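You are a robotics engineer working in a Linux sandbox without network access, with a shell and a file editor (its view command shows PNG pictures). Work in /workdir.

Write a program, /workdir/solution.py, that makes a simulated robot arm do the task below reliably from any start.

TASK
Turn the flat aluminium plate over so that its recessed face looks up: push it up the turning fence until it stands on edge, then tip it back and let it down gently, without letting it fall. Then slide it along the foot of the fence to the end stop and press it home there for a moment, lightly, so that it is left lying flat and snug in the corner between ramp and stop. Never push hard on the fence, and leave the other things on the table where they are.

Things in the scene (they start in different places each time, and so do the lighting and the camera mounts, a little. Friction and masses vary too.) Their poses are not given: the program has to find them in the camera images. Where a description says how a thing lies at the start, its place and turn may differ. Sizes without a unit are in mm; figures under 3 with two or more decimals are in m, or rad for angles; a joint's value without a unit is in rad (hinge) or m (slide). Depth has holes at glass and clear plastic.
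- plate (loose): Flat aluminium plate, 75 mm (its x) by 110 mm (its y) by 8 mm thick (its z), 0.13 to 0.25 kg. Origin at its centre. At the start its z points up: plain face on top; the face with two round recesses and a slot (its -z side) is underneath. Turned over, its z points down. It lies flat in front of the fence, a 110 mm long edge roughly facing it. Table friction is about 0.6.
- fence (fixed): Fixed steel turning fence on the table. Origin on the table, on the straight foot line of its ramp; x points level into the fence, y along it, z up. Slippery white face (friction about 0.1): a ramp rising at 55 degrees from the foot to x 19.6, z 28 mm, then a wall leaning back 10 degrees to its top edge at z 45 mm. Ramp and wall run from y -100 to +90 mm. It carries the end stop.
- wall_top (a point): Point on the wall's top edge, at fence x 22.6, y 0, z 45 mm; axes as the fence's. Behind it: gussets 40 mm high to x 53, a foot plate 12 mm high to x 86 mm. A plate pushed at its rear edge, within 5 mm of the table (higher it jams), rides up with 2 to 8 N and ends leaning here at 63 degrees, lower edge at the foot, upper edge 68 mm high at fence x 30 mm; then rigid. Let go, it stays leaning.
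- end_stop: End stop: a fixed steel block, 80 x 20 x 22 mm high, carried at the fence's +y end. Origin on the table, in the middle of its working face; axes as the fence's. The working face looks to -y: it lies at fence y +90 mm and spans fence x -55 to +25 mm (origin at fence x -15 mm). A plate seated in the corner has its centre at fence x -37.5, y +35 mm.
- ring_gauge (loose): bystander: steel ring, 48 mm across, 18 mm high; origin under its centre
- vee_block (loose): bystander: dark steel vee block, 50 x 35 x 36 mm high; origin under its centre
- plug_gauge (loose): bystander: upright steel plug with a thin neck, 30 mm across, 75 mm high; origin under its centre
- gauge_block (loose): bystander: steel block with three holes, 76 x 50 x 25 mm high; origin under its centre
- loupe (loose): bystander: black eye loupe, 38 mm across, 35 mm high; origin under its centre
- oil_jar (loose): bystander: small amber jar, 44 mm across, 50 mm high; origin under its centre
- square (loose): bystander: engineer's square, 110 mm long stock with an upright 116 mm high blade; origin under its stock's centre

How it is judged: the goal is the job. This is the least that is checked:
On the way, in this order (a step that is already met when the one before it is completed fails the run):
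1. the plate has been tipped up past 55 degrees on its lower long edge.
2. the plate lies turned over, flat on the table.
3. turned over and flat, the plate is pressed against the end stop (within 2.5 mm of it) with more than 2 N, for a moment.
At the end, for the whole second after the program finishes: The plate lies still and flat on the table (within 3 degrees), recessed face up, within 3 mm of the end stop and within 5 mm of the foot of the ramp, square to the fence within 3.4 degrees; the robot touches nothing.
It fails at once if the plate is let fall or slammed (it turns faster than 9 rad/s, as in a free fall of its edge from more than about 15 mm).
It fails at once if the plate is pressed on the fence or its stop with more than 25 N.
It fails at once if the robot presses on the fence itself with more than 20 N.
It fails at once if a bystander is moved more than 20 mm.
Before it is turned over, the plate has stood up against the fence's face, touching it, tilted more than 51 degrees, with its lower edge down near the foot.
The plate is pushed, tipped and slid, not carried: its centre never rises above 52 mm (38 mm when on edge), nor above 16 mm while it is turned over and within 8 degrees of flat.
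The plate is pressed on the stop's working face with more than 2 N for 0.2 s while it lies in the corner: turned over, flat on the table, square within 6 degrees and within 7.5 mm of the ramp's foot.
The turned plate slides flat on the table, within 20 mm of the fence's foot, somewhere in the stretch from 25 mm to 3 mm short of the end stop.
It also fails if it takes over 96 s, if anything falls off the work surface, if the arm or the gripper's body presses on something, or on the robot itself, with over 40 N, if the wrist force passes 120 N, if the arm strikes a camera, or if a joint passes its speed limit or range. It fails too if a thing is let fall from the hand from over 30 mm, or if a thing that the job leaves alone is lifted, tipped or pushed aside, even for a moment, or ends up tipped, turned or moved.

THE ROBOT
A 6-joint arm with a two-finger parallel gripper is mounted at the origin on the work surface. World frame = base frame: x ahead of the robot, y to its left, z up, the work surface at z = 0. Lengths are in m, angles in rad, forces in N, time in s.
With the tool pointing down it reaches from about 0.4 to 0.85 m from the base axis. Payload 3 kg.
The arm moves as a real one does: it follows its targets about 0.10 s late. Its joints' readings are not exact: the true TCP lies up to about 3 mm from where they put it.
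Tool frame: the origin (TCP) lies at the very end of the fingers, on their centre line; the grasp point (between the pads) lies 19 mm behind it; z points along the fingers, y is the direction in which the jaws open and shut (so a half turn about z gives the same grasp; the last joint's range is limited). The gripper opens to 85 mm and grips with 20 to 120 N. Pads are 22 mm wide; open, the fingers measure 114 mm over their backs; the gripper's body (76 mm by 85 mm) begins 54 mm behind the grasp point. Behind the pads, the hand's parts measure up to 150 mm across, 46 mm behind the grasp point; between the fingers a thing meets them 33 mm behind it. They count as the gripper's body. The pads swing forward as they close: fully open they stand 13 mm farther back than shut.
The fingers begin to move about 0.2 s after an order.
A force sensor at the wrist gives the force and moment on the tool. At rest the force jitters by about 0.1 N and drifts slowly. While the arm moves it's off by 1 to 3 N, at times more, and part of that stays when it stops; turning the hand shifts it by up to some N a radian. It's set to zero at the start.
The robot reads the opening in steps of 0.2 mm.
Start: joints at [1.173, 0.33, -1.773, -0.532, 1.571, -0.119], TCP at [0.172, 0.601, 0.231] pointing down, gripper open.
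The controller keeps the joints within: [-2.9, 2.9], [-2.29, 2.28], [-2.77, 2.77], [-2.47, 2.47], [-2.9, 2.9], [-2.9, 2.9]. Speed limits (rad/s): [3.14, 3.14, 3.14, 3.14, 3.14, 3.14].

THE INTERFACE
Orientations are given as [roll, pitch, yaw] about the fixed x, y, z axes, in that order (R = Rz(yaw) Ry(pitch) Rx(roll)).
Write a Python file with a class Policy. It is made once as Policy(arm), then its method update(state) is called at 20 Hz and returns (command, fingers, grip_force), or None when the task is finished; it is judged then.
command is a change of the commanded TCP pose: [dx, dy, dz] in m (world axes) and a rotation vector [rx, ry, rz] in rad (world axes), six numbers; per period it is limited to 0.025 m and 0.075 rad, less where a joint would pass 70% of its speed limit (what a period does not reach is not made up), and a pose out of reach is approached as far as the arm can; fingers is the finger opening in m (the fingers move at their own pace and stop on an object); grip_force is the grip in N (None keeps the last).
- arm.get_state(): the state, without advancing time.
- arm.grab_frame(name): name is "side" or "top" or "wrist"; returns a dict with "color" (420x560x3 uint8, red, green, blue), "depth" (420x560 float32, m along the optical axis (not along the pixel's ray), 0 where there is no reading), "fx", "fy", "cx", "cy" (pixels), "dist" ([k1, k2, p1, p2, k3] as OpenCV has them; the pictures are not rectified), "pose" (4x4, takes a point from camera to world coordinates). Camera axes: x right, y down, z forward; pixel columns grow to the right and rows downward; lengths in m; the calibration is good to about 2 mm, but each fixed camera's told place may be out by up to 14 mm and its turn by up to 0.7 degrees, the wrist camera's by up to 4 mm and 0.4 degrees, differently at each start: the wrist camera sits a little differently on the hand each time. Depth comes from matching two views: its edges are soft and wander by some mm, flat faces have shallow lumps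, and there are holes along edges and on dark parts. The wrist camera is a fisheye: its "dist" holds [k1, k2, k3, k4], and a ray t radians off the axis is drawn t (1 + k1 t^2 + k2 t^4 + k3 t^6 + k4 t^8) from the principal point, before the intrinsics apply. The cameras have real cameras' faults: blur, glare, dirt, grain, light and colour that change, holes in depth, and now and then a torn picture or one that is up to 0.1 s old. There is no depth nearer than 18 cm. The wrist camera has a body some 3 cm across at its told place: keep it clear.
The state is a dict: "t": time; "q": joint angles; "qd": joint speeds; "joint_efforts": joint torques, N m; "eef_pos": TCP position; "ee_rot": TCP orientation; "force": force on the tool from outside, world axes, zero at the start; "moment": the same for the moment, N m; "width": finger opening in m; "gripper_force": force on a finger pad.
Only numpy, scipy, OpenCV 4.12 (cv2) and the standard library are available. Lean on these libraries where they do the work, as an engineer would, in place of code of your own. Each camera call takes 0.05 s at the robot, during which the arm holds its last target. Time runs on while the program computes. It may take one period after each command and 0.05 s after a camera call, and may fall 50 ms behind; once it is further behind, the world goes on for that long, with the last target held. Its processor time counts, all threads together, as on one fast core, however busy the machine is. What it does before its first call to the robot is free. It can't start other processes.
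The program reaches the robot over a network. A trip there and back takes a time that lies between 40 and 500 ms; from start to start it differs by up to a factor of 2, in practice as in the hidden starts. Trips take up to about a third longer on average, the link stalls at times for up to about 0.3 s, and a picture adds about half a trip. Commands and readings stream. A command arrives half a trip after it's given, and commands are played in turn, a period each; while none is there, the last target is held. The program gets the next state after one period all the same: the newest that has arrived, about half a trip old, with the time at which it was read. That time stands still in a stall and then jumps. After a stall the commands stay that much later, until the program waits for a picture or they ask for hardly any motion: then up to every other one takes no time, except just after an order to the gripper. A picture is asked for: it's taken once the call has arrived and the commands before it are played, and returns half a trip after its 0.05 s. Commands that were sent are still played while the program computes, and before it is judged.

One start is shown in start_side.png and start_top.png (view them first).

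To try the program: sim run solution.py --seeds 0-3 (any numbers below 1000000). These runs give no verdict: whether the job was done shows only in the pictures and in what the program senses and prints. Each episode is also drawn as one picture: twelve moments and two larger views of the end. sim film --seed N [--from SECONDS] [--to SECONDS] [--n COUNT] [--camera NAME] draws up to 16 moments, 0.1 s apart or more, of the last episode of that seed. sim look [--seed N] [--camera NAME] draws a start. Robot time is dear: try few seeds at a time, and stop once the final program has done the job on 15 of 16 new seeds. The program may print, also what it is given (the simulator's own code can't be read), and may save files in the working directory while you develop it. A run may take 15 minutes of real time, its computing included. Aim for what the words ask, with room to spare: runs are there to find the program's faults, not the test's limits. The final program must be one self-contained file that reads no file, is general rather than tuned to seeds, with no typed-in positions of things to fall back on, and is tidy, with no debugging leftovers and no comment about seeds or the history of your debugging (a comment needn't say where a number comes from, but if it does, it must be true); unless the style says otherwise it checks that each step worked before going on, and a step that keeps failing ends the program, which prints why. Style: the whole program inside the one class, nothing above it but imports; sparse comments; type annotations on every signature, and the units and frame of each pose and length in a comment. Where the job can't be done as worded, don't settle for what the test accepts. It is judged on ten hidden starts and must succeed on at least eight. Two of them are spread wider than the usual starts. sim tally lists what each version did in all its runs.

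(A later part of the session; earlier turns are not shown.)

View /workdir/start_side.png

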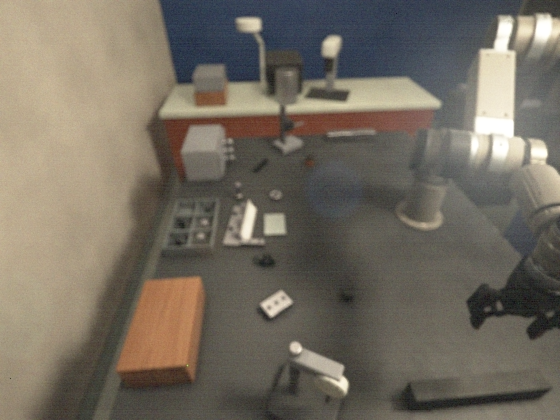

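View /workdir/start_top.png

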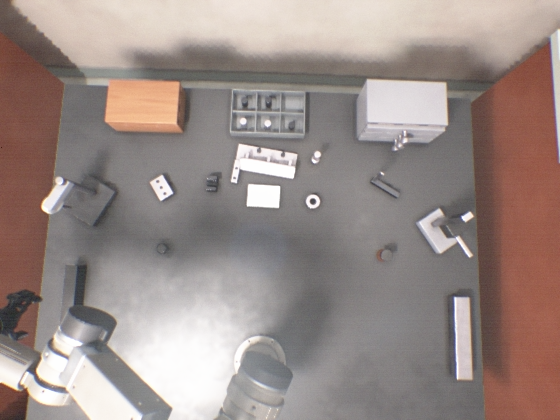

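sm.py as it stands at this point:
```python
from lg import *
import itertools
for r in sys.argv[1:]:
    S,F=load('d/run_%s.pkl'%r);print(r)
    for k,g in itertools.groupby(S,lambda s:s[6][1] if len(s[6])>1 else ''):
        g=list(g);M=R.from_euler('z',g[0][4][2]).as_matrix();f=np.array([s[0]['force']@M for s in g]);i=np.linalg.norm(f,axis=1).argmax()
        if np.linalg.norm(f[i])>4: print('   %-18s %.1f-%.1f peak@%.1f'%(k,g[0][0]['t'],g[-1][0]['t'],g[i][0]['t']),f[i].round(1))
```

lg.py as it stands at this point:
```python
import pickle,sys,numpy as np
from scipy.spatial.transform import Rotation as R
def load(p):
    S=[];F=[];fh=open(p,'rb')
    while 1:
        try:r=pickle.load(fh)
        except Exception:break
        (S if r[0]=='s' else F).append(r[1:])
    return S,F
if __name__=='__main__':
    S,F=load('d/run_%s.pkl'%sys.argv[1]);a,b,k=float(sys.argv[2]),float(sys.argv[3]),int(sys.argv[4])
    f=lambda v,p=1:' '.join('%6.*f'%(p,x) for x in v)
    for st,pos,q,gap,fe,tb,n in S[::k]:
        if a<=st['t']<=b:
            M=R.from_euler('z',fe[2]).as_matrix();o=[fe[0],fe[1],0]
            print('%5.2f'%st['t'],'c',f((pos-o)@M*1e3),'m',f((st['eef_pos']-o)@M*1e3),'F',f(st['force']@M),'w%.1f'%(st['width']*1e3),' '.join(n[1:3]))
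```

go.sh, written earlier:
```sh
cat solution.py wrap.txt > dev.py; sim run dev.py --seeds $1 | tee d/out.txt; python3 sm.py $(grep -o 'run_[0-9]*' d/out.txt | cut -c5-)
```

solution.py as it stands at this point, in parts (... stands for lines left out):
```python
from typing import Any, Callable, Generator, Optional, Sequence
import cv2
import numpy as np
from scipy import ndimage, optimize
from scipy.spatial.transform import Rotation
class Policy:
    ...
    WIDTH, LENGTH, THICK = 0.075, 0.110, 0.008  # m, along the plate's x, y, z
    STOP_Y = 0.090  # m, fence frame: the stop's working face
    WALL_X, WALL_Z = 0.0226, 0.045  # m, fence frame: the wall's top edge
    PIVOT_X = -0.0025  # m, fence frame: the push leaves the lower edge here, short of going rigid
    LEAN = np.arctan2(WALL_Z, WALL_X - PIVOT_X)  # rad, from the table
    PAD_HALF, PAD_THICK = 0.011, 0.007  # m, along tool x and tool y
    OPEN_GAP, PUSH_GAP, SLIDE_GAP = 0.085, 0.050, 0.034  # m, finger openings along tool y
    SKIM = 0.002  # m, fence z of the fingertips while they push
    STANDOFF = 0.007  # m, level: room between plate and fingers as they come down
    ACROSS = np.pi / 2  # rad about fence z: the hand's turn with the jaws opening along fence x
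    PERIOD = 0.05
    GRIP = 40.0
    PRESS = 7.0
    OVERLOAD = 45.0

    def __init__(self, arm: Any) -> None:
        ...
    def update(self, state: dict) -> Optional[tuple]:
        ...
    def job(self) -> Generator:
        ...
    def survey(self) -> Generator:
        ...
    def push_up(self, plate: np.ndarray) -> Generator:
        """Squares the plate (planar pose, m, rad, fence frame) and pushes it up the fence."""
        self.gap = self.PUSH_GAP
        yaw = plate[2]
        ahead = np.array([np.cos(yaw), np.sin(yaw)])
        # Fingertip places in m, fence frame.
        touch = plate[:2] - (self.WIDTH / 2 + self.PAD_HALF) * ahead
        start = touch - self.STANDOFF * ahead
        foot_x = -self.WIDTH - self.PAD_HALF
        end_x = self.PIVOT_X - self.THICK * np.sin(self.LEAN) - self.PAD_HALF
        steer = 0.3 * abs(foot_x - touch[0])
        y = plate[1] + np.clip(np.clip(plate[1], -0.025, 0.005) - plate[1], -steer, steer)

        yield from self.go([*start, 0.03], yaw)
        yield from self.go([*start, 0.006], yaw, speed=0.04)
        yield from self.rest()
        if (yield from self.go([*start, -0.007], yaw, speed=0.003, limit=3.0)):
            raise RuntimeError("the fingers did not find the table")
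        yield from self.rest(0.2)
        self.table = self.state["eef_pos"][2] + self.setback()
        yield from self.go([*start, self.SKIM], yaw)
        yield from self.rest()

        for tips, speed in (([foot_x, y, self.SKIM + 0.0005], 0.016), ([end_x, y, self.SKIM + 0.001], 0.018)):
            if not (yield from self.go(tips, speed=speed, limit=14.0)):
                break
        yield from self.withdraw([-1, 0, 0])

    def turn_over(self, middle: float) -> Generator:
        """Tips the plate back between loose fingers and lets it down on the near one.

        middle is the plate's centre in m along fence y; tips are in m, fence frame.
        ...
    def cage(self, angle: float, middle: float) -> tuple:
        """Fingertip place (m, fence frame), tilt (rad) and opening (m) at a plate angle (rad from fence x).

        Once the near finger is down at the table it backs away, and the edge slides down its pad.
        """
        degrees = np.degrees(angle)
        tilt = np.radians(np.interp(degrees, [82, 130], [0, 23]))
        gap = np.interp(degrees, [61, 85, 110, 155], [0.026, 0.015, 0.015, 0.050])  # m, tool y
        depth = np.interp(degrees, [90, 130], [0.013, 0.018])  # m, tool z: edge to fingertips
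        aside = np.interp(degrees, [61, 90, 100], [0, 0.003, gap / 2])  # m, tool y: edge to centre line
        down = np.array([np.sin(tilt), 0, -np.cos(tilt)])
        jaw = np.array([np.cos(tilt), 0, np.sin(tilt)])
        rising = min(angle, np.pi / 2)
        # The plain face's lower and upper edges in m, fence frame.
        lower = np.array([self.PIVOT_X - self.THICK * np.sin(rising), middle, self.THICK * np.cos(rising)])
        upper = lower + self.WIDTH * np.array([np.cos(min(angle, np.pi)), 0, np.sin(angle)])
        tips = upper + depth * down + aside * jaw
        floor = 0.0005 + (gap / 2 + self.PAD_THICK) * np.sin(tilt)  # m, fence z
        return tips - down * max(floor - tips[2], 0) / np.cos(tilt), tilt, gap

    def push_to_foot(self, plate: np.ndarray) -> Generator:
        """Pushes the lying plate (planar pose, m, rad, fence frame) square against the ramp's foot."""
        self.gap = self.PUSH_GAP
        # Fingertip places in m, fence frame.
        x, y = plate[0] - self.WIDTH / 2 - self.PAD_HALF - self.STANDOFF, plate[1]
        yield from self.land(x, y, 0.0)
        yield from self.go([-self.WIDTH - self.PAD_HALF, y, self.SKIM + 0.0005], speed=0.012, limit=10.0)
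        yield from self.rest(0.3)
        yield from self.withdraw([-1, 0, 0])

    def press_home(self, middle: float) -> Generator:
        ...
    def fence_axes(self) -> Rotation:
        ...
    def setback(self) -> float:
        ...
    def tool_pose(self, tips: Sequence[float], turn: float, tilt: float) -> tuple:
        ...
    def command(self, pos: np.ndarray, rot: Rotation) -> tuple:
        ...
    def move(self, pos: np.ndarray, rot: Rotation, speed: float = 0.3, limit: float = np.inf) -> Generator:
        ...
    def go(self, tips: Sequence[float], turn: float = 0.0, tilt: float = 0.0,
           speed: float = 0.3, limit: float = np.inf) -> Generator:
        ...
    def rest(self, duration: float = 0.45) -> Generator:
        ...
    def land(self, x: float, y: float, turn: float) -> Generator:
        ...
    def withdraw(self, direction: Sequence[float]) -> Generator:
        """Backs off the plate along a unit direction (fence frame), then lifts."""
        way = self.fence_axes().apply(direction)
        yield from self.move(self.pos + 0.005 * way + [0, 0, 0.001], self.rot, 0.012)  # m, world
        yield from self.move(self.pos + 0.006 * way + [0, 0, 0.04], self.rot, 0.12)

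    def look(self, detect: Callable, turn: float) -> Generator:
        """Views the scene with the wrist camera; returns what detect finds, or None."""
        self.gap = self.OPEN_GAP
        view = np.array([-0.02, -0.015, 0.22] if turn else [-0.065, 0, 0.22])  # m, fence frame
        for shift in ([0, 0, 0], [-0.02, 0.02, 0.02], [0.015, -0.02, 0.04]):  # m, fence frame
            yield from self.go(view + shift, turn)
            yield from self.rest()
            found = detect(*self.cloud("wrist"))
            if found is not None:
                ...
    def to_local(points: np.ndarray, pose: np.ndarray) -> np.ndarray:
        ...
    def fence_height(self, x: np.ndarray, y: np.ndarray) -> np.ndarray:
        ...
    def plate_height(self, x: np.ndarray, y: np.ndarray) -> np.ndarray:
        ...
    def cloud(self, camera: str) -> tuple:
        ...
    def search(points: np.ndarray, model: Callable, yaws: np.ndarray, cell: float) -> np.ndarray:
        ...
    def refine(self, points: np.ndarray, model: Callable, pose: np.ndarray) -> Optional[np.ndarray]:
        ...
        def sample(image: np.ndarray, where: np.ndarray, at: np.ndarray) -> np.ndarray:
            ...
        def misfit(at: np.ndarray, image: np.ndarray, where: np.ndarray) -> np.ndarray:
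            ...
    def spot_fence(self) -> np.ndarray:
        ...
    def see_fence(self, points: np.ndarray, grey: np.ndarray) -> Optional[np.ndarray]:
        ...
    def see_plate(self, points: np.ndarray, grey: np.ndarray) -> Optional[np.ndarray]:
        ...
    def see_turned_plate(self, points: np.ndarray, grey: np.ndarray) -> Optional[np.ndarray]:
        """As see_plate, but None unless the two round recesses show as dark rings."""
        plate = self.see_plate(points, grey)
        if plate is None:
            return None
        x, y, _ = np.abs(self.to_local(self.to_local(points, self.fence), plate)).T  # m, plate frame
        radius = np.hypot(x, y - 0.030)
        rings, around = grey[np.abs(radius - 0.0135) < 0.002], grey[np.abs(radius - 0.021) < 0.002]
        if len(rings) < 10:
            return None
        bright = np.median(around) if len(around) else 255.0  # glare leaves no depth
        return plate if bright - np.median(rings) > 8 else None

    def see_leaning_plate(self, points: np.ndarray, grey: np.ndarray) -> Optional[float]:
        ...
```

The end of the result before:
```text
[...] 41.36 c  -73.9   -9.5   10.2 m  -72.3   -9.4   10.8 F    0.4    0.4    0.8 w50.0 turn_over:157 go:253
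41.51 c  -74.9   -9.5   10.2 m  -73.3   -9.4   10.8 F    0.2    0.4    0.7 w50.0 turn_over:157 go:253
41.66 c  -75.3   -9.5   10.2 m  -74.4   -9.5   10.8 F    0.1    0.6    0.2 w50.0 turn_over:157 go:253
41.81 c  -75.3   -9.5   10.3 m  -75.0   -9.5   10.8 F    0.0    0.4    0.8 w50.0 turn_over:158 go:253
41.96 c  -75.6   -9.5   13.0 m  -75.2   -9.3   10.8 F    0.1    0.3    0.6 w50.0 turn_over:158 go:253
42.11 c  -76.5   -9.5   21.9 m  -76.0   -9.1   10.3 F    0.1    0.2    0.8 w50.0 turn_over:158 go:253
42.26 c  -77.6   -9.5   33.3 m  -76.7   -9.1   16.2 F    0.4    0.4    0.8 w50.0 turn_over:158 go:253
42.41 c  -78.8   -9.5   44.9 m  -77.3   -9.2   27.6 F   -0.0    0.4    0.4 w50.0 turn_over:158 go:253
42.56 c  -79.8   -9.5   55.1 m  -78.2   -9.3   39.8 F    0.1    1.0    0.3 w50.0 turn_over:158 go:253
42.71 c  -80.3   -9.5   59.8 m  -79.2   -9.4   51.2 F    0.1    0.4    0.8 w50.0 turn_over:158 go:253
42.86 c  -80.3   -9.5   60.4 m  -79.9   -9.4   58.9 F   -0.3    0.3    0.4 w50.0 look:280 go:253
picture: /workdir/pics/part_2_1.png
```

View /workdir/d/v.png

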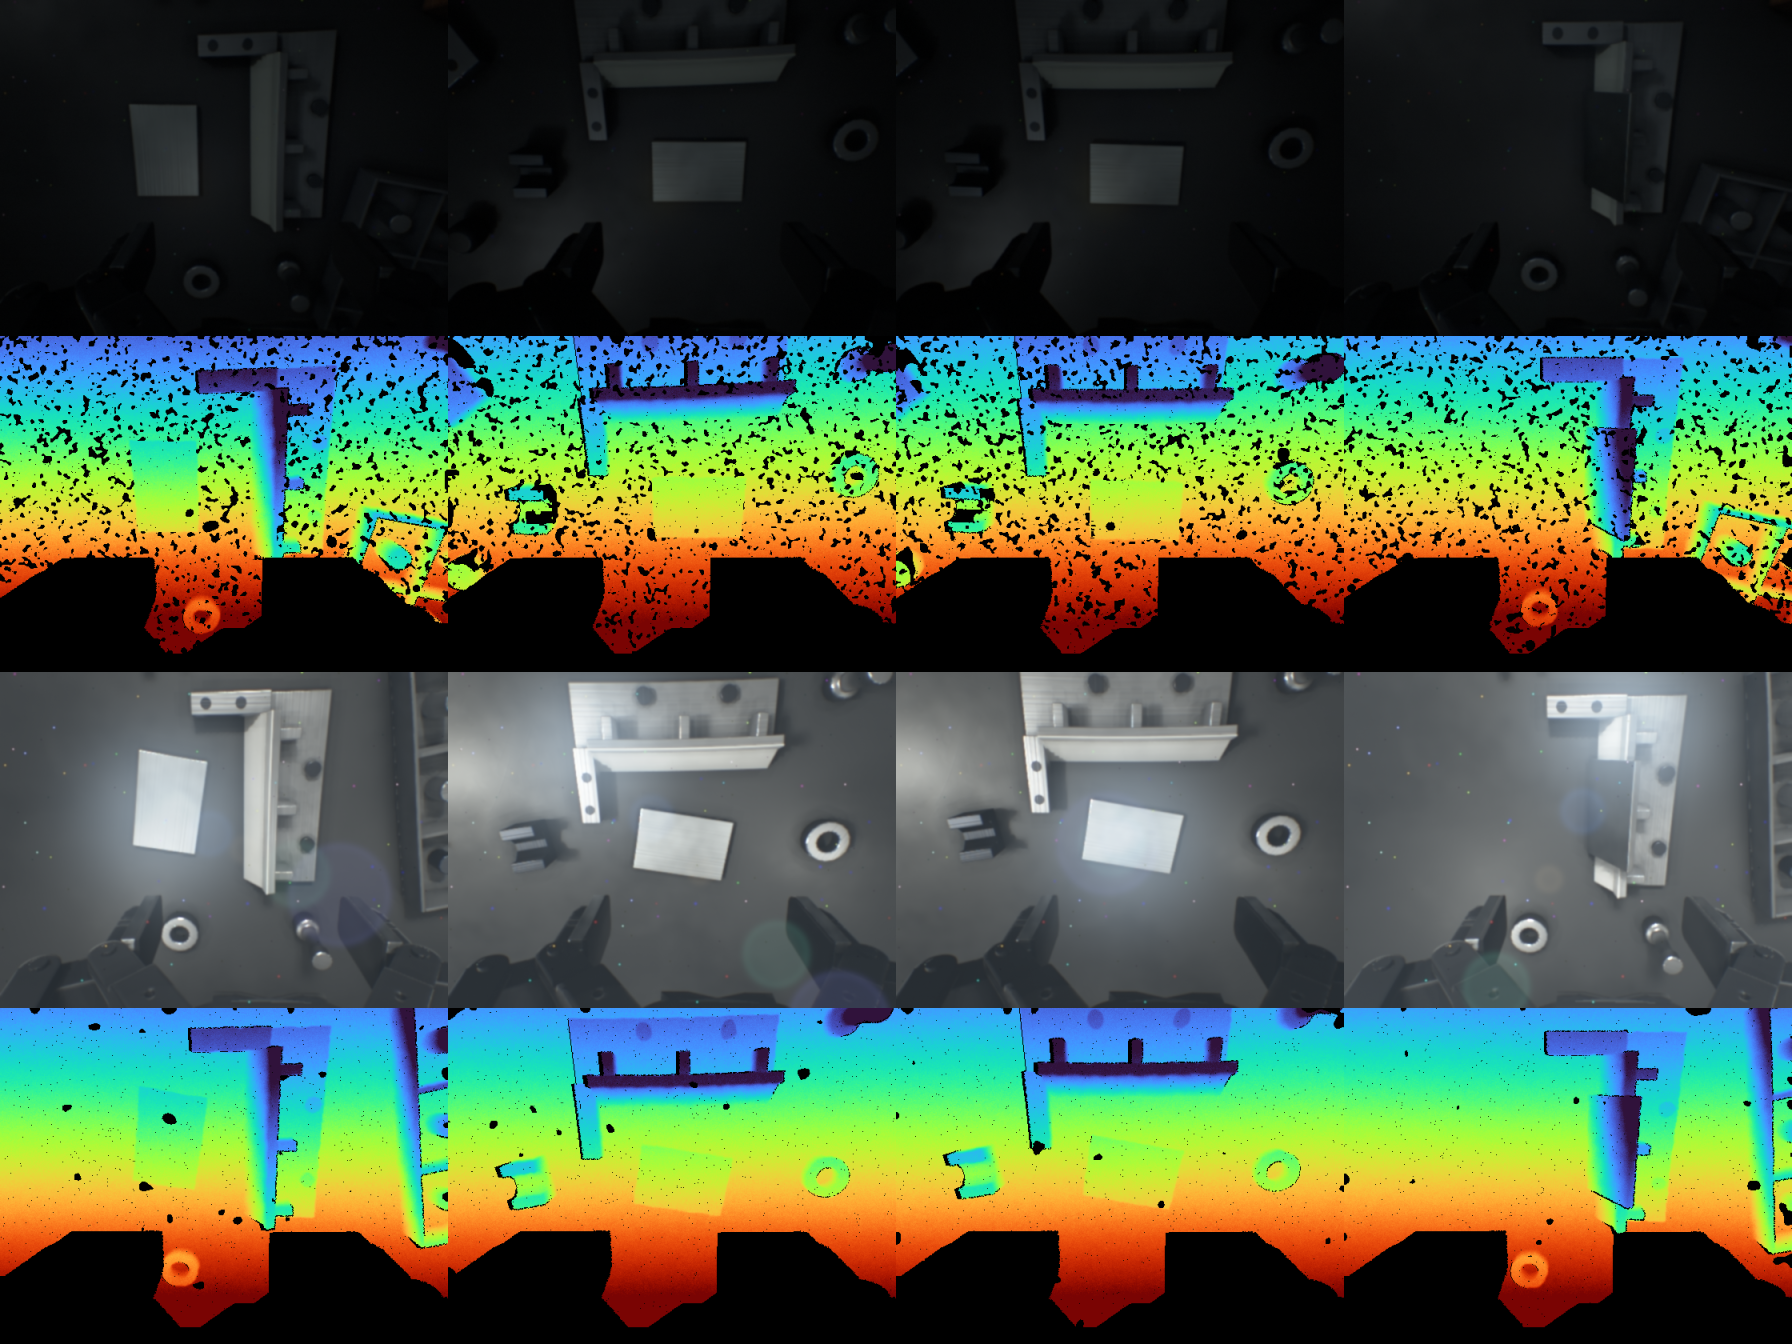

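```bash
cd /workdir; python3 - <<'E'
s=open('solution.py').read()
a=s.index('        """Backs off the plate'); b=s.index('    def look(')
s=s[:a]+'''        """Backs off the plate along a unit direction (fence frame), then lifts.

        A reversing joint sticks for a while, and lifting too soon would drag the plate's edge up.
        """
        way = self.fence_axes().apply(direction)
        start, deadline = self.state["eef_pos"], self.state["t"] + 4.0  # m, world; s
        while (self.state["eef_pos"] - start) @ way < 0.0025:
            if self.state["t"] > deadline:
                raise RuntimeError("the fingers do not come away from the plate")
            speed = 0.012 if (self.pos - start) @ way < 0.018 else 0.0  # m/s, along way
            yield self.command(self.pos + speed * self.PERIOD * (way + [0, 0, 0.05]), self.rot)
        yield from self.move(self.pos + 0.003 * way + [0, 0, 0.04], self.rot, 0.12)  # m, world

'''+s[b:]
s=s.replace("STANDOFF = 0.007","STANDOFF = 0.009").replace("floor = 0.0005 + (","floor = (").replace("bright - np.median(rings) > 8","np.median(rings) < 0.94 * bright").replace('> 76:','> 74:')
open('solution.py','w').write(s)
E
cat >> sm.py <<'E'
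    q=np.array([s[0]['q'] for s in S]);fe=S[-1][4];print('   r=%.3f'%np.hypot(*fe[:2]),'qmin',q.min(0).round(2),'qmax',q.max(0).round(2))
E
python3 sm.py 349019 321619 340061 | grep qmin; sh go.sh 3-6
```

```text
   r=0.623 qmin [-0.39 -0.13 -2.39 -2.25  1.49 -1.73] qmax [ 1.17  1.12 -1.68 -0.38  1.59 -0.04]
   r=0.650 qmin [-0.04  0.08 -2.37 -2.14  1.52 -1.85] qmax [ 1.17  1.1  -1.68 -0.38  1.65 -0.1 ]
   r=0.604 qmin [-0.2  -0.04 -2.45 -2.3   1.45 -1.57] qmax [ 1.17  1.14 -1.68 -0.38  1.57  0.36]
seed 3: ran (66.69 s, 0.05 s of it while the program computed)
  peaks (forces smoothed over 0.04 s; joint_speed as a share of its limit): {'wrist_N': 21.15, 'joint_speed': 0.47}
  printed:
    LOG d/run_352160
    fence [ 0.606  -0.0147  0.    ] [ 0.6048 -0.0104  0.0551] sync [-0.0003  0.0002  0.0006]
    fence [ 0.606  -0.0147  0.    ] [ 0.6048 -0.0134  0.0543] sync [0.0005 0.     0.0005]
    plate [-0.1109 -0.0122 -0.1397] ring 346 146.0 491 144.0 mount [0.0015 0.0016] table 0.0000 t 7.5
    lean -0.009372371213373996 740 0.0271 0.0662
    plate [-0.0482 -0.0096  0.001 ] ring 400 59.0 629 143.0 mount [0.0015 0.0016] table 0.0002 t 45.8
    plate [-0.0386  0.0343 -0.005 ] ring 448 47.0 688 126.0 mount [0.0015 0.0016] table 0.0002 t 65.2
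    Plate seated: 1.1 mm from the foot, 0.7 mm from the stop, -0.3 degrees off square, pressed with 6.6 N.
seed 4: ran (66.06 s, 0.06 s of it while the program computed)
  peaks (forces smoothed over 0.04 s; joint_speed as a share of its limit): {'wrist_N': 22.76, 'joint_speed': 0.44}
  printed:
    LOG d/run_324315
    fence [ 0.6061 -0.0413 -0.2094] [ 0.6087 -0.038  -0.1907] sync [-0.0001  0.0003  0.0009]
    fence [ 0.6061 -0.0413 -0.2094] [ 0.6091 -0.0404 -0.1908] sync [ 0.0004 -0.0001  0.0004]
    plate [-0.0874 -0.0141 -0.128 ] ring 356 254.0 536 253.0 mount [0.0016 0.0007] table 0.0000 t 7.7
    lean -0.011674317101643492 732 0.0275 0.0662
    plate [-0.0477 -0.0121  0.0007] ring 405 117.0 579 249.0 mount [0.0016 0.0007] table 0.0001 t 44.6
    plate [-0.0388  0.0347 -0.0062] ring 437 104.0 676 243.0 mount [0.0016 0.0007] table 0.0001 t 64.5
    Plate seated: 1.3 mm from the foot, 0.3 mm from the stop, -0.4 degrees off square, pressed with 6.9 N.
seed 5: ran (66.56 s, 0.05 s of it while the program computed)
  peaks (forces smoothed over 0.04 s; joint_speed as a share of its limit): {'wrist_N': 17.84, 'joint_speed': 0.45}
  printed:
    LOG d/run_335726
    fence [ 0.6     0.1137 -0.1047] [ 0.5983  0.1219 -0.0966] sync [-0.0002  0.0002  0.0007]
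    fence [ 0.6     0.1137 -0.1047] [ 0.5993  0.1166 -0.0934] sync [ 0.0008 -0.0001  0.0005]
    plate [-0.1125 -0.0137 -0.1878] ring 333 46.0 520 44.0 mount [0.0034 0.0018] table 0.0000 t 7.1
    lean -0.014220761493739437 628 0.0275 0.0667
    plate [-0.0476 -0.0142 -0.0044] ring 320 10.0 617 44.0 mount [0.0034 0.0018] table 0.0001 t 45.5
    plate [-0.0392  0.0346 -0.0127] ring 416 12.0 687 45.0 mount [0.0034 0.0018] table 0.0001 t 65.1
    Plate seated: 1.7 mm from the foot, 0.4 mm from the stop, -0.7 degrees off square, pressed with 6.7 N.
seed 6: ran (53.5 s, 0.07 s of it while the program computed)
  peaks (forces smoothed over 0.04 s; joint_speed as a share of its limit): {'wrist_N': 13.21, 'joint_speed': 0.56}
  printed:
    LOG d/run_359355
    fence [ 0.522   0.0399 -0.1047] [ 0.5325  0.0306 -0.0462] sync [-0.0007  0.0002  0.0006]
    fence [ 0.522   0.0399 -0.1047] [ 0.5309  0.0276 -0.0468] sync [ 0.0011 -0.0004  0.0011]
    plate [-0.0707 -0.0063 -0.0652] ring 383 252.0 590 252.0 mount [0.0009 0.0022] table 0.0000 t 7.2
    lean -0.00515783310612308 779 0.0274 0.0661
    plate [-0.0392 -0.0047 -0.0113] ring 369 160.0 573 253.0 mount [0.0009 0.0022] table 0.0003 t 43.2
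    Giving up: the fingers do not come away from the plate.
seed 3 drawn, picture: /workdir/pics/film_10_3.png
seed 4 drawn, picture: /workdir/pics/film_10_4.png
seed 5 drawn, picture: /workdir/pics/film_10_5.png
seed 6 drawn, picture: /workdir/pics/film_10_6.png
4 run
352160
   push_up:128        12.8-12.9 peak@12.9 [-10.2   2.1  16.5]
   push_up:130        13.0-13.4 peak@13.3 [-11.2   2.   17.5]
   push_up:134        13.9-23.4 peak@19.8 [-7.5 -0.7  5.3]
   press_home:207     59.1-62.1 peak@62.0 [ 0.  -6.9 -0.7]
   press_home:208     62.1-63.6 peak@62.2 [-0.1 -7.  -0.7]
   r=0.603 qmin [-0.3  -0.09 -2.56 -2.31  1.53 -1.92] qmax [ 1.17  1.14 -1.68 -0.38  1.69 -0.12]
324315
   push_up:128        13.1-13.2 peak@13.2 [-10.4   1.1  17.5]
   push_up:130        13.3-13.7 peak@13.7 [-12.2   0.4  19.5]
   push_up:131        13.7-14.1 peak@13.7 [-2.5  0.6  6.3]
   push_up:134        14.2-22.3 peak@18.6 [-7.3  0.9  5.4]
   push_to_foot:187   49.8-50.1 peak@49.9 [-4.6  1.3  2. ]
   press_home:207     58.1-61.4 peak@61.1 [-1.3 -6.7  0.1]
   press_home:208     61.5-63.0 peak@62.0 [-1.2 -6.8 -0.1]
   r=0.609 qmin [-0.34 -0.11 -2.47 -2.31  1.49 -1.72] qmax [ 1.17  1.14 -1.68 -0.38  1.58  0.12]
335726
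   push_up:128        12.4-12.5 peak@12.5 [-7.7 -2.3 14.4]
   push_up:130        12.6-13.0 peak@12.8 [-8.3 -2.8 15.4]
   push_up:134        13.5-23.3 peak@19.6 [-6.3 -0.5  5.1]
   push_to_foot:187   50.6-50.9 peak@50.7 [-4.5 -0.7  1.9]
   press_home:207     59.0-62.1 peak@62.1 [-0.8 -7.   0.3]
   press_home:208     62.1-63.6 peak@62.5 [-0.7 -7.2  0.4]
   r=0.608 qmin [-0.07  0.03 -2.52 -2.29  1.44 -1.55] qmax [ 1.17  1.13 -1.68 -0.38  1.57  0.42]
359355
   push_up:128        12.4-12.6 peak@12.6 [-4.5 -0.6 10.3]
   push_up:130        12.6-13.0 peak@12.8 [-5.8 -0.5 12.1]
   push_up:134        13.5-20.8 peak@18.4 [-6.5 -1.   0.4]
   push_up:136        20.9-22.1 peak@21.0 [-7.2 -0.7  9.6]
   r=0.531 qmin [-0.11 -0.15 -2.66 -2.47  1.51 -1.64] qmax [ 1.17  1.19 -1.68 -0.38  1.6   0.04]
```

```bash
cd /workdir; python3 lg.py 359355 32 42 6;python3 lg.py 359355 20.4 22 2; python3 - <<'E'
from lg import *
from scipy.optimize import least_squares
S=[s for r in ['359355','349019','321619'] for s in load('d/run_%s.pkl'%r)[0][::5]]
q=np.array([s[0]['q'] for s in S]);p=np.array([s[0]['eef_pos'] for s in S])
r=p[:,0]*np.cos(q[:,0])+p[:,1]*np.sin(q[:,0]);lat=-p[:,0]*np.sin(q[:,0])+p[:,1]*np.cos(q[:,0]);print('lat',np.median(lat))
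def B(q):
    a=np.c_[q[:,0],q[:,0]-q[:,1],q[:,0]-q[:,1]+q[:,2]];return np.c_[np.exp(1j*a),np.ones(len(q))]
c=np.linalg.lstsq(B(q[:,1:4]),p[:,2]+1j*r,rcond=None)[0];print(c.round(4),abs(B(q[:,1:4])@c-p[:,2]-1j*r).max())
def ik(R_,z,t):
    rr=np.sqrt(R_**2-np.median(lat)**2)
    def f(x):
        e=(B(x[None])@c)[0]-z-1j*rr;return [e.real,e.imag,x[0]-x[1]+x[2]-np.pi/2+np.radians(t)]
    return least_squares(f,[.8,-2.4,-1.6]).x
for fr in [.46,.48,.5,.53,.56,.6]:
    print(fr,[ (t,ik(fr-.075,.009,t)[1:].round(2).tolist()) for t in (10,14,17,20,23)],'push',ik(fr-.17,0,0).round(2))
E
```

```text
32.20 c  -36.5   -5.2   47.4 m  -33.4   -4.8   53.0 F   -1.3    0.3    0.4 w25.3 turn_over:156
32.50 c  -38.9   -5.2   44.3 m  -36.0   -4.8   50.2 F   -1.0    0.2    0.3 w28.6 turn_over:156
32.80 c  -41.2   -5.2   40.8 m  -39.1   -4.8   45.3 F   -1.0    0.6   -0.2 w31.9 turn_over:156
33.10 c  -43.2   -5.2   37.0 m  -41.7   -4.9   41.0 F   -0.9    0.4   -0.2 w35.1 turn_over:156
33.40 c  -44.8   -5.2   32.9 m  -44.3   -4.9   36.8 F   -0.9    0.3   -0.5 w38.4 turn_over:156
33.70 c  -46.1   -5.2   28.5 m  -45.0   -4.9   33.0 F   -1.2    0.1   -0.3 w41.7 turn_over:156
34.00 c  -47.0   -5.2   24.0 m  -44.0   -5.0   29.5 F   -0.9    0.3   -0.0 w44.9 turn_over:156
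34.30 c  -48.4   -5.2   19.7 m  -43.2   -5.0   25.8 F   -0.6    0.2   -1.0 w48.2 turn_over:156
34.60 c  -49.9   -5.2   15.7 m  -42.7   -5.1   22.3 F   -1.0    0.2   -0.6 w50.0 turn_over:156
34.90 c  -51.1   -5.2   12.0 m  -42.4   -5.1   19.1 F   -1.2    0.3   -0.8 w50.0 turn_over:156
35.20 c  -52.6   -5.2    9.9 m  -42.1   -3.9   16.1 F   -1.3    0.1   -0.6 w50.0 turn_over:156
35.50 c  -54.6   -5.2    9.9 m  -42.1   -3.7   14.8 F   -1.0    0.3   -0.9 w50.0 turn_over:156
35.80 c  -56.3   -5.2    9.9 m  -42.1   -3.7   14.8 F   -1.2    0.0   -0.9 w50.0 turn_over:156
36.10 c  -57.8   -5.2    9.9 m  -44.5   -3.4   13.9 F   -1.4    0.5   -2.0 w50.0 turn_over:156
36.40 c  -59.3   -5.2    9.9 m  -44.8   -3.3   15.7 F   -0.9    0.1   -1.2 w50.0 turn_over:156
36.70 c  -60.7   -5.2    9.9 m  -45.3   -3.4   16.4 F   -0.6    0.0   -1.1 w50.0 turn_over:156
37.00 c  -61.9   -5.2    9.9 m  -45.9   -3.3   16.7 F   -0.6    0.2   -1.0 w50.0 turn_over:156
37.30 c  -63.1   -5.2    9.9 m  -46.6   -3.2   16.7 F   -0.7    0.0   -1.2 w50.0 turn_over:156
37.60 c  -64.3   -5.2    9.9 m  -46.9   -3.1   17.5 F   -1.0    0.1   -1.2 w50.0 turn_over:156
37.90 c  -65.4   -5.2    9.9 m  -47.4   -3.0   17.7 F   -0.8   -0.1   -1.2 w50.0 turn_over:156
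38.20 c  -66.6   -5.2    9.9 m  -47.9   -2.9   18.0 F   -0.8    0.0   -1.1 w50.0 turn_over:156
38.50 c  -67.7   -5.2    9.9 m  -48.4   -2.8   18.3 F   -1.0   -0.0   -0.9 w50.0 turn_over:156
38.79 c  -68.4   -5.2    9.9 m  -48.9   -2.7   18.5 F   -1.0    0.0   -1.1 w50.0 turn_over:157 go:253
39.10 c  -70.1   -5.2    9.9 m  -49.3   -2.6   18.7 F   -1.1    0.3   -1.1 w50.0 turn_over:157 go:253
39.40 c  -72.1   -5.2    9.9 m  -50.1   -2.5   19.2 F   -1.2    0.2   -1.0 w50.0 turn_over:157 go:253
39.70 c  -74.1   -5.2    9.9 m  -51.0   -2.4   19.7 F   -1.4   -0.2   -1.1 w50.0 turn_over:157 go:253
40.00 c  -75.1   -5.2    9.9 m  -51.8   -2.3   20.1 F   -1.1   -0.1   -0.9 w50.0 turn_over:157 go:253
40.30 c  -75.6   -5.2   15.0 m  -52.1   -2.2   20.4 F   -1.2    0.0   -0.9 w50.0 turn_over:158 go:253
40.60 c  -77.8   -5.2   36.8 m  -52.9   -2.2   30.9 F    0.1    0.5    0.4 w50.0 turn_over:158 go:253
40.90 c  -79.8   -5.2   57.1 m  -55.2   -2.0   53.1 F   -0.1    0.0    1.1 w50.0 turn_over:158 go:253
41.20 c  -80.1   -5.1   60.5 m  -56.9   -2.0   68.2 F    0.1    0.2    0.1 w50.0 look:288 go:253
41.50 c  -77.7   -4.3   83.5 m  -57.0   -2.5   71.7 F   -0.6   -0.3   -0.8 w51.4 look:288 go:253
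41.80 c  -74.1   -3.1  118.9 m  -55.8   -2.0   95.6 F    0.5    0.1    1.1 w85.1 look:288 go:253
20.47 c  -23.2   -6.3    0.1 m  -25.7   -6.1    1.8 F   -1.8   -0.6    0.4 w50.0 push_up:134 go:253
20.57 c  -21.7   -6.3    0.2 m  -24.8   -6.1    1.9 F   -1.8   -1.0    0.6 w50.0 push_up:134 go:253
20.67 c  -20.8   -6.3    0.2 m  -23.0   -6.1    2.1 F   -1.9   -0.8    0.1 w50.0 push_up:134 go:253
20.77 c  -20.5   -6.3    0.2 m  -21.3   -6.1    2.3 F   -1.7   -0.8    0.2 w50.0 push_up:134 go:253
20.87 c  -21.1   -6.3    0.2 m  -20.4   -6.1    1.9 F   -6.1   -1.0    8.0 w50.0 push_up:136 withdraw:280
20.97 c  -22.3   -6.3    0.2 m  -19.9   -6.1    1.8 F   -7.2   -0.7    9.6 w50.0 push_up:136 withdraw:280
21.07 c  -23.5   -6.3    0.3 m  -19.9   -6.1    1.8 F   -6.7   -0.9    9.4 w50.0 push_up:136 withdraw:280
21.17 c  -24.7   -6.3    0.4 m  -19.9   -6.1    1.8 F   -6.8   -1.0    9.4 w50.0 push_up:136 withdraw:280
21.27 c  -25.9   -6.3    0.4 m  -20.0   -6.1    1.7 F   -3.3   -0.8    8.7 w50.0 push_up:136 withdraw:280
21.37 c  -27.1   -6.3    0.5 m  -22.0   -6.0    1.0 F    0.4   -0.6    0.1 w50.0 push_up:136 withdraw:280
21.47 c  -27.1   -6.3    1.1 m  -24.2   -5.9    0.8 F    0.5   -0.6    0.3 w50.0 push_up:136 withdraw:281
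21.57 c  -27.4   -6.3    4.6 m  -26.2   -5.7    0.5 F    0.1   -0.8    0.3 w50.0 push_up:136 withdraw:281
21.67 c  -28.0   -6.3   12.5 m  -27.5   -5.7    0.0 F    0.0   -0.5   -1.2 w50.0 push_up:136 withdraw:281
21.77 c  -28.8   -6.3   23.2 m  -26.7   -5.7    5.1 F    0.4   -0.5    0.7 w50.0 push_up:136 withdraw:281
21.87 c  -29.5   -6.3   32.9 m  -27.6   -5.7   13.0 F    0.2   -0.8    0.6 w50.0 push_up:136 withdraw:281
21.97 c  -29.9   -6.3   38.6 m  -28.1   -5.7   23.6 F    0.2   -0.1   -0.0 w50.0 push_up:136 withdraw:281
lat 0.07419875902569044
[0.3619+1.000e-04j 0.3148-0.000e+00j 0.2327+2.268e-01j 0.2754-7.000e-04j] 0.000562775822027657
0.46 [(10, [-2.75, -2.54]), (14, [-2.74, -2.76]), (17, [-2.72, -2.89]), (20, [-2.7, -3.01]), (23, [-2.66, -3.11])] push [ 1.62 -2.99 -3.04]
0.48 [(10, [-2.7, -2.4]), (14, [-2.7, -2.6]), (17, [-2.68, -2.74]), (20, [-2.66, -2.87]), (23, [-2.63, -2.97])] push [ 1.31 -2.93 -2.67]
0.5 [(10, [-2.65, -2.27]), (14, [-2.65, -2.47]), (17, [-2.64, -2.61]), (20, [-2.62, -2.74]), (23, [-2.59, -2.85])] push [ 1.11 -2.87 -2.41]
0.53 [(10, [-2.56, -2.11]), (14, [-2.56, -2.3]), (17, [-2.56, -2.44]), (20, [-2.55, -2.56]), (23, [-2.53, -2.67])] push [ 0.93 -2.78 -2.14]
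0.56 [(10, [-2.47, -1.98]), (14, [-2.48, -2.16]), (17, [-2.48, -2.29]), (20, [-2.47, -2.41]), (23, [-2.46, -2.52])] push [ 0.83 -2.69 -1.95]
0.6 [(10, [-2.35, -1.83]), (14, [-2.36, -2.0]), (17, [-2.37, -2.12]), (20, [-2.36, -2.23]), (23, [-2.35, -2.34])] push [ 0.77 -2.57 -1.76]
```

```bash
cd /workdir; python3 - <<'E'
s=open('solution.py').read()
def rep(a,b):
    global s
    assert a in s,a
    s=s.replace(a,b)
rep('''        tilt = np.radians(np.interp(degrees, [82, 130], [0, 23]))
''','''        # Close to the base, the fourth joint's range allows less tilt.
        release, _ = self.tool_pose([-self.WIDTH, middle, 0], self.ACROSS, 0.0)  # m, world
        full_tilt = np.interp(np.hypot(*release[:2]), [0.39, 0.515], [8, 23])
        tilt = np.radians(np.interp(degrees, [82, 130], [0, full_tilt]))
''')
rep("0.015, 0.015, 0.050]","0.015, 0.015, 0.066]")
rep('''        for tips, speed in (([foot_x, y, self.SKIM + 0.0005], 0.016), ([end_x, y, self.SKIM + 0.001], 0.018)):
            if not (yield from self.go(tips, speed=speed, limit=14.0)):
                break
''','''        if (yield from self.go([foot_x, y, self.SKIM + self.RISE], speed=0.016, limit=14.0)):
            yield from self.go([end_x, y, self.SKIM + self.RISE], speed=0.018, limit=14.0)
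''')
rep("self.SKIM + 0.0005","self.SKIM + self.RISE")
rep('''    STANDOFF =''','''    RISE = 0.0005  # m, fence z gained in a push, so that the pads do not drag the plate down
    STANDOFF =''')
rep('''            yield from self.rest()
            found =''','''            yield from self.rest()
            if np.linalg.norm(self.state["eef_pos"] - self.pos) > 0.007:  # m, world: an order was cut short
                self.pos = np.array(self.state["eef_pos"], float)
                self.rot = Rotation.from_euler("xyz", self.state["ee_rot"])
            found =''')
open('solution.py','w').write(s)
E
sh go.sh 6-8; python3 lg.py 359355 33 39 3; sim film --seed 6 --from 34 --to 38.5 --n 16 --camera wrist
```

```text
seed 6: ran (63.2 s, 0.07 s of it while the program computed)
  peaks (forces smoothed over 0.04 s; joint_speed as a share of its limit): {'wrist_N': 13.21, 'joint_speed': 0.56}
  printed:
    LOG d/run_359355
    fence [ 0.522   0.0399 -0.1047] [ 0.5325  0.0306 -0.0462] sync [-0.0007  0.0002  0.0006]
    fence [ 0.522   0.0399 -0.1047] [ 0.5309  0.0276 -0.0468] sync [ 0.0011 -0.0004  0.0011]
    plate [-0.0707 -0.0063 -0.0652] ring 383 252.0 590 252.0 mount [0.0009 0.0022] table 0.0000 t 7.2
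    lean -0.005161610430758013 800 0.0274 0.0663
    plate [-0.0396 -0.005  -0.0072] ring 401 150.0 633 249.0 mount [0.0009 0.0022] table 0.0003 t 43.2
    plate [-0.0393  0.0343  0.0044] ring 450 138.0 704 244.0 mount [0.0009 0.0022] table 0.0003 t 61.7
    Plate seated: 1.8 mm from the foot, 0.7 mm from the stop, 0.3 degrees off square, pressed with 6.1 N.
seed 7: ran (65.23 s, 0.06 s of it while the program computed)
  peaks (forces smoothed over 0.04 s; joint_speed as a share of its limit): {'wrist_N': 27.45, 'joint_speed': 0.49}
  printed:
    LOG d/run_316404
    fence [ 0.528   0.1515 -0.1047] [ 0.5415  0.156  -0.1183] sync [-0.0002  0.0001  0.0006]
    fence [ 0.528   0.1515 -0.1047] [ 0.5431  0.1555 -0.1188] sync [ 0.0008 -0.      0.0006]
    plate [-0.1016  0.001   0.13  ] ring 340 176.0 531 165.0 mount [ 0.001  -0.0007] table 0.0000 t 7.0
    lean 0.0031935917974170967 851 0.0274 0.0666
    plate [-0.0379  0.003  -0.    ] ring 405 64.0 639 159.0 mount [ 0.001  -0.0007] table 0.0001 t 45.6
    plate [-0.0392  0.0341  0.0026] ring 455 56.0 689 141.0 mount [ 0.001  -0.0007] table 0.0001 t 63.7
    Plate seated: 1.7 mm from the foot, 0.9 mm from the stop, 0.1 degrees off square, pressed with 6.5 N.
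seed 8: ran (64.74 s, 0.06 s of it while the program computed)
  peaks (forces smoothed over 0.04 s; joint_speed as a share of its limit): {'wrist_N': 23.55, 'joint_speed': 0.43}
  printed:
    LOG d/run_357549
    fence [0.636  0.1887 0.1047] [0.6313 0.1965 0.1543] sync [-0.0004  0.0003  0.0007]
    fence [0.636  0.1887 0.1047] [0.6322 0.1976 0.1549] sync [ 0.0005 -0.0002  0.0001]
    plate [-0.0759 -0.0133 -0.0488] ring 378 213.0 566 206.0 mount [-0.    -0.001] table 0.0000 t 7.1
    lean -0.012474305864458982 769 0.0275 0.0664
    plate [-0.0467 -0.0124 -0.0028] ring 391 94.0 619 203.0 mount [-0.    -0.001] table 0.0000 t 43.6
    plate [-0.0384  0.035   0.0004] ring 449 77.0 700 187.0 mount [-0.    -0.001] table 0.0000 t 63.2
    Plate seated: 0.9 mm from the foot, 0.0 mm from the stop, 0.0 degrees off square, pressed with 6.8 N.
seed 6 drawn, picture: /workdir/pics/film_13_6.png
seed 7 drawn, picture: /workdir/pics/film_13_7.png
seed 8 drawn, picture: /workdir/pics/film_13_8.png
3 run
359355
   push_up:129        12.4-12.6 peak@12.6 [-4.5 -0.6 10.3]
   push_up:131        12.6-13.0 peak@12.8 [-5.8 -0.5 12.1]
   push_up:135        16.6-20.8 peak@20.8 [-6.  -0.8  8. ]
   push_up:136        20.9-22.1 peak@20.9 [-5.5 -0.9  7.2]
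   press_home:210     55.6-58.7 peak@58.7 [-2.6 -6.1 -1. ]
   press_home:211     58.7-60.2 peak@59.0 [-2.6 -6.2 -1.1]
   r=0.531 qmin [-0.25 -0.15 -2.66 -2.34  1.52 -1.77] qmax [ 1.17  1.1  -1.68 -0.38  1.59  0.04]
316404
   push_up:129        12.6-12.8 peak@12.8 [-10.2  -5.1  21.7]
   push_up:131        12.9-13.3 peak@13.2 [-11.9  -6.   24.1]
   push_up:135        18.8-22.8 peak@20.7 [-6.2 -0.5  5.6]
   press_home:210     57.7-60.5 peak@60.4 [-1.7 -6.8  2.6]
   press_home:211     60.5-62.1 peak@61.1 [-1.7 -6.9  2.5]
   r=0.564 qmin [ 0.03 -0.02 -2.61 -2.29  1.42 -1.42] qmax [ 1.17  1.11 -1.68 -0.38  1.57  0.33]
357549
   survey:98          0.8-3.7 peak@2.5 [-2.4  3.4  0.2]
   push_up:129        12.6-12.7 peak@12.7 [-9.6  0.9 12.6]
   push_up:131        12.8-13.2 peak@13.0 [-14.4  -0.4  18.8]
   push_up:132        13.2-13.6 peak@13.2 [-14.6  -0.2  18.7]
   push_up:134        13.7-17.1 peak@14.9 [-7.3  1.3  8.8]
   push_up:135        17.1-21.2 peak@18.9 [-4.8  1.3 -1.6]
   push_to_foot:190   48.8-49.0 peak@48.9 [-4.7  0.8  1.4]
   push_to_foot:191   49.1-50.3 peak@49.1 [-4.1  0.8  0.7]
   press_home:210     57.0-60.1 peak@59.8 [ 1.1 -7.1 -0.9]
   press_home:211     60.1-61.7 peak@60.5 [ 1.1 -7.1 -0.9]
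   r=0.662 qmin [ 0.05  0.12 -2.26 -2.08  1.48 -1.68] qmax [ 1.17  1.09 -1.68 -0.38  1.57  0.08]
33.10 c  -38.9   -5.2   34.0 m  -38.0   -4.9   38.2 F   -0.7    0.4   -0.6 w44.3 turn_over:156
33.25 c  -39.3   -5.2   31.7 m  -39.0   -4.9   36.0 F   -1.2    0.4   -0.4 w46.8 turn_over:156
33.40 c  -39.7   -5.2   29.4 m  -40.1   -4.9   33.6 F   -1.1    0.2   -0.5 w49.2 turn_over:156
33.55 c  -39.9   -5.2   26.9 m  -41.2   -4.9   31.0 F   -0.8    0.2   -0.6 w51.5 turn_over:156
33.70 c  -40.1   -5.2   24.4 m  -41.2   -4.9   28.8 F   -1.3    0.1   -0.5 w53.9 turn_over:156
33.85 c  -40.1   -5.2   21.8 m  -40.6   -4.9   26.7 F   -0.8   -0.1   -0.4 w56.3 turn_over:156
34.00 c  -40.1   -5.2   19.3 m  -40.4   -4.9   24.3 F   -1.2    0.4   -0.2 w58.6 turn_over:156
34.15 c  -40.2   -5.2   16.9 m  -40.2   -4.9   21.8 F   -0.9    0.1   -0.9 w61.0 turn_over:156
34.30 c  -41.2   -5.2   14.8 m  -40.1   -4.9   19.3 F   -0.9    0.2   -1.3 w63.3 turn_over:156
34.45 c  -42.0   -5.2   12.7 m  -40.4   -4.9   17.0 F   -0.8    0.6   -1.0 w65.5 turn_over:156
34.60 c  -42.7   -5.2   10.7 m  -41.3   -4.9   14.9 F   -0.7    0.1   -1.0 w66.1 turn_over:156
34.75 c  -43.4   -5.2    8.8 m  -42.1   -4.8   12.9 F   -1.0    0.2   -0.8 w66.1 turn_over:156
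34.90 c  -43.9   -5.2    7.0 m  -42.8   -4.8   10.9 F   -1.0    0.2   -1.0 w66.1 turn_over:156
35.05 c  -44.4   -5.2    5.3 m  -43.4   -4.9    9.0 F   -1.1    0.0   -0.6 w66.1 turn_over:156
35.20 c  -45.2   -5.2    4.9 m  -43.9   -5.0    7.3 F   -1.2    0.2   -0.8 w66.1 turn_over:156
35.35 c  -46.0   -5.2    4.9 m  -44.5   -5.0    5.7 F   -1.1    0.3   -1.1 w66.1 turn_over:156
35.50 c  -46.8   -5.2    4.9 m  -44.4   -5.0    5.8 F   -0.2    0.6   -0.1 w66.1 turn_over:156
35.65 c  -47.4   -5.2    4.9 m  -44.2   -5.0    6.2 F   -0.2    0.3   -0.1 w66.1 turn_over:156
35.80 c  -48.1   -5.2    4.9 m  -44.7   -4.9    6.2 F   -0.4    0.1   -0.3 w66.1 turn_over:156
35.95 c  -48.7   -5.2    4.9 m  -46.5   -4.8    5.8 F   -0.3    0.2   -0.1 w66.1 turn_over:156
36.10 c  -49.2   -5.2    4.9 m  -47.7   -4.8    5.6 F   -0.5    0.5    0.1 w66.1 turn_over:156
36.25 c  -49.8   -5.2    4.9 m  -48.5   -4.7    5.6 F   -0.3    0.2    0.1 w66.1 turn_over:156
36.40 c  -50.3   -5.2    4.9 m  -49.2   -4.7    5.5 F   -0.2    0.2   -0.2 w66.1 turn_over:156
36.55 c  -50.8   -5.2    4.9 m  -49.8   -4.7    5.5 F   -0.3    0.1   -0.1 w66.1 turn_over:156
36.70 c  -51.3   -5.2    4.9 m  -50.3   -4.6    5.5 F    0.1    0.0   -0.1 w66.1 turn_over:156
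36.85 c  -51.7   -5.2    4.9 m  -50.9   -4.6    5.5 F   -0.1    0.0   -0.1 w66.1 turn_over:156
37.00 c  -52.2   -5.2    4.9 m  -51.4   -4.6    5.4 F    0.1    0.2   -0.0 w66.1 turn_over:156
37.15 c  -52.6   -5.2    4.9 m  -51.8   -4.5    5.5 F   -0.1   -0.0   -0.0 w66.1 turn_over:156
37.30 c  -53.0   -5.2    4.9 m  -52.2   -5.0    5.5 F   -0.1    0.0   -0.2 w66.1 turn_over:156
37.45 c  -53.3   -5.2    4.9 m  -52.5   -5.1    5.5 F   -0.0    0.0   -0.3 w66.1 turn_over:156
37.60 c  -53.7   -5.2    4.9 m  -52.9   -5.0    5.5 F   -0.2    0.1   -0.3 w66.1 turn_over:156
37.75 c  -54.1   -5.2    4.9 m  -53.3   -5.0    5.5 F   -0.1   -0.1   -0.2 w66.1 turn_over:156
37.90 c  -54.5   -5.2    4.9 m  -53.7   -5.0    5.5 F   -0.1   -0.1   -0.2 w66.1 turn_over:156
38.05 c  -54.9   -5.2    4.9 m  -54.2   -5.0    5.5 F   -0.0   -0.1   -0.1 w66.1 turn_over:156
38.20 c  -55.3   -5.2    4.9 m  -54.5   -5.0    5.5 F   -0.1    0.1   -0.1 w66.1 turn_over:156
38.35 c  -55.7   -5.2    4.9 m  -54.9   -5.2    5.5 F   -0.3   -0.2   -0.1 w66.1 turn_over:156
38.50 c  -56.1   -5.2    4.9 m  -55.3   -5.2    5.5 F   -0.4    0.0    0.1 w66.1 turn_over:156
38.65 c  -56.3   -5.2    4.9 m  -55.7   -5.1    5.5 F   -0.2    0.0    0.1 w66.1 turn_over:157 go:256
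38.79 c  -56.6   -5.2    4.9 m  -56.1   -5.1    5.5 F   -0.3    0.0   -0.2 w66.1 turn_over:157 go:256
38.95 c  -57.4   -5.2    4.9 m  -56.4   -5.1    5.5 F   -0.1    0.1   -0.1 w66.1 turn_over:157 go:256
picture: /workdir/pics/part_3_6.png
```

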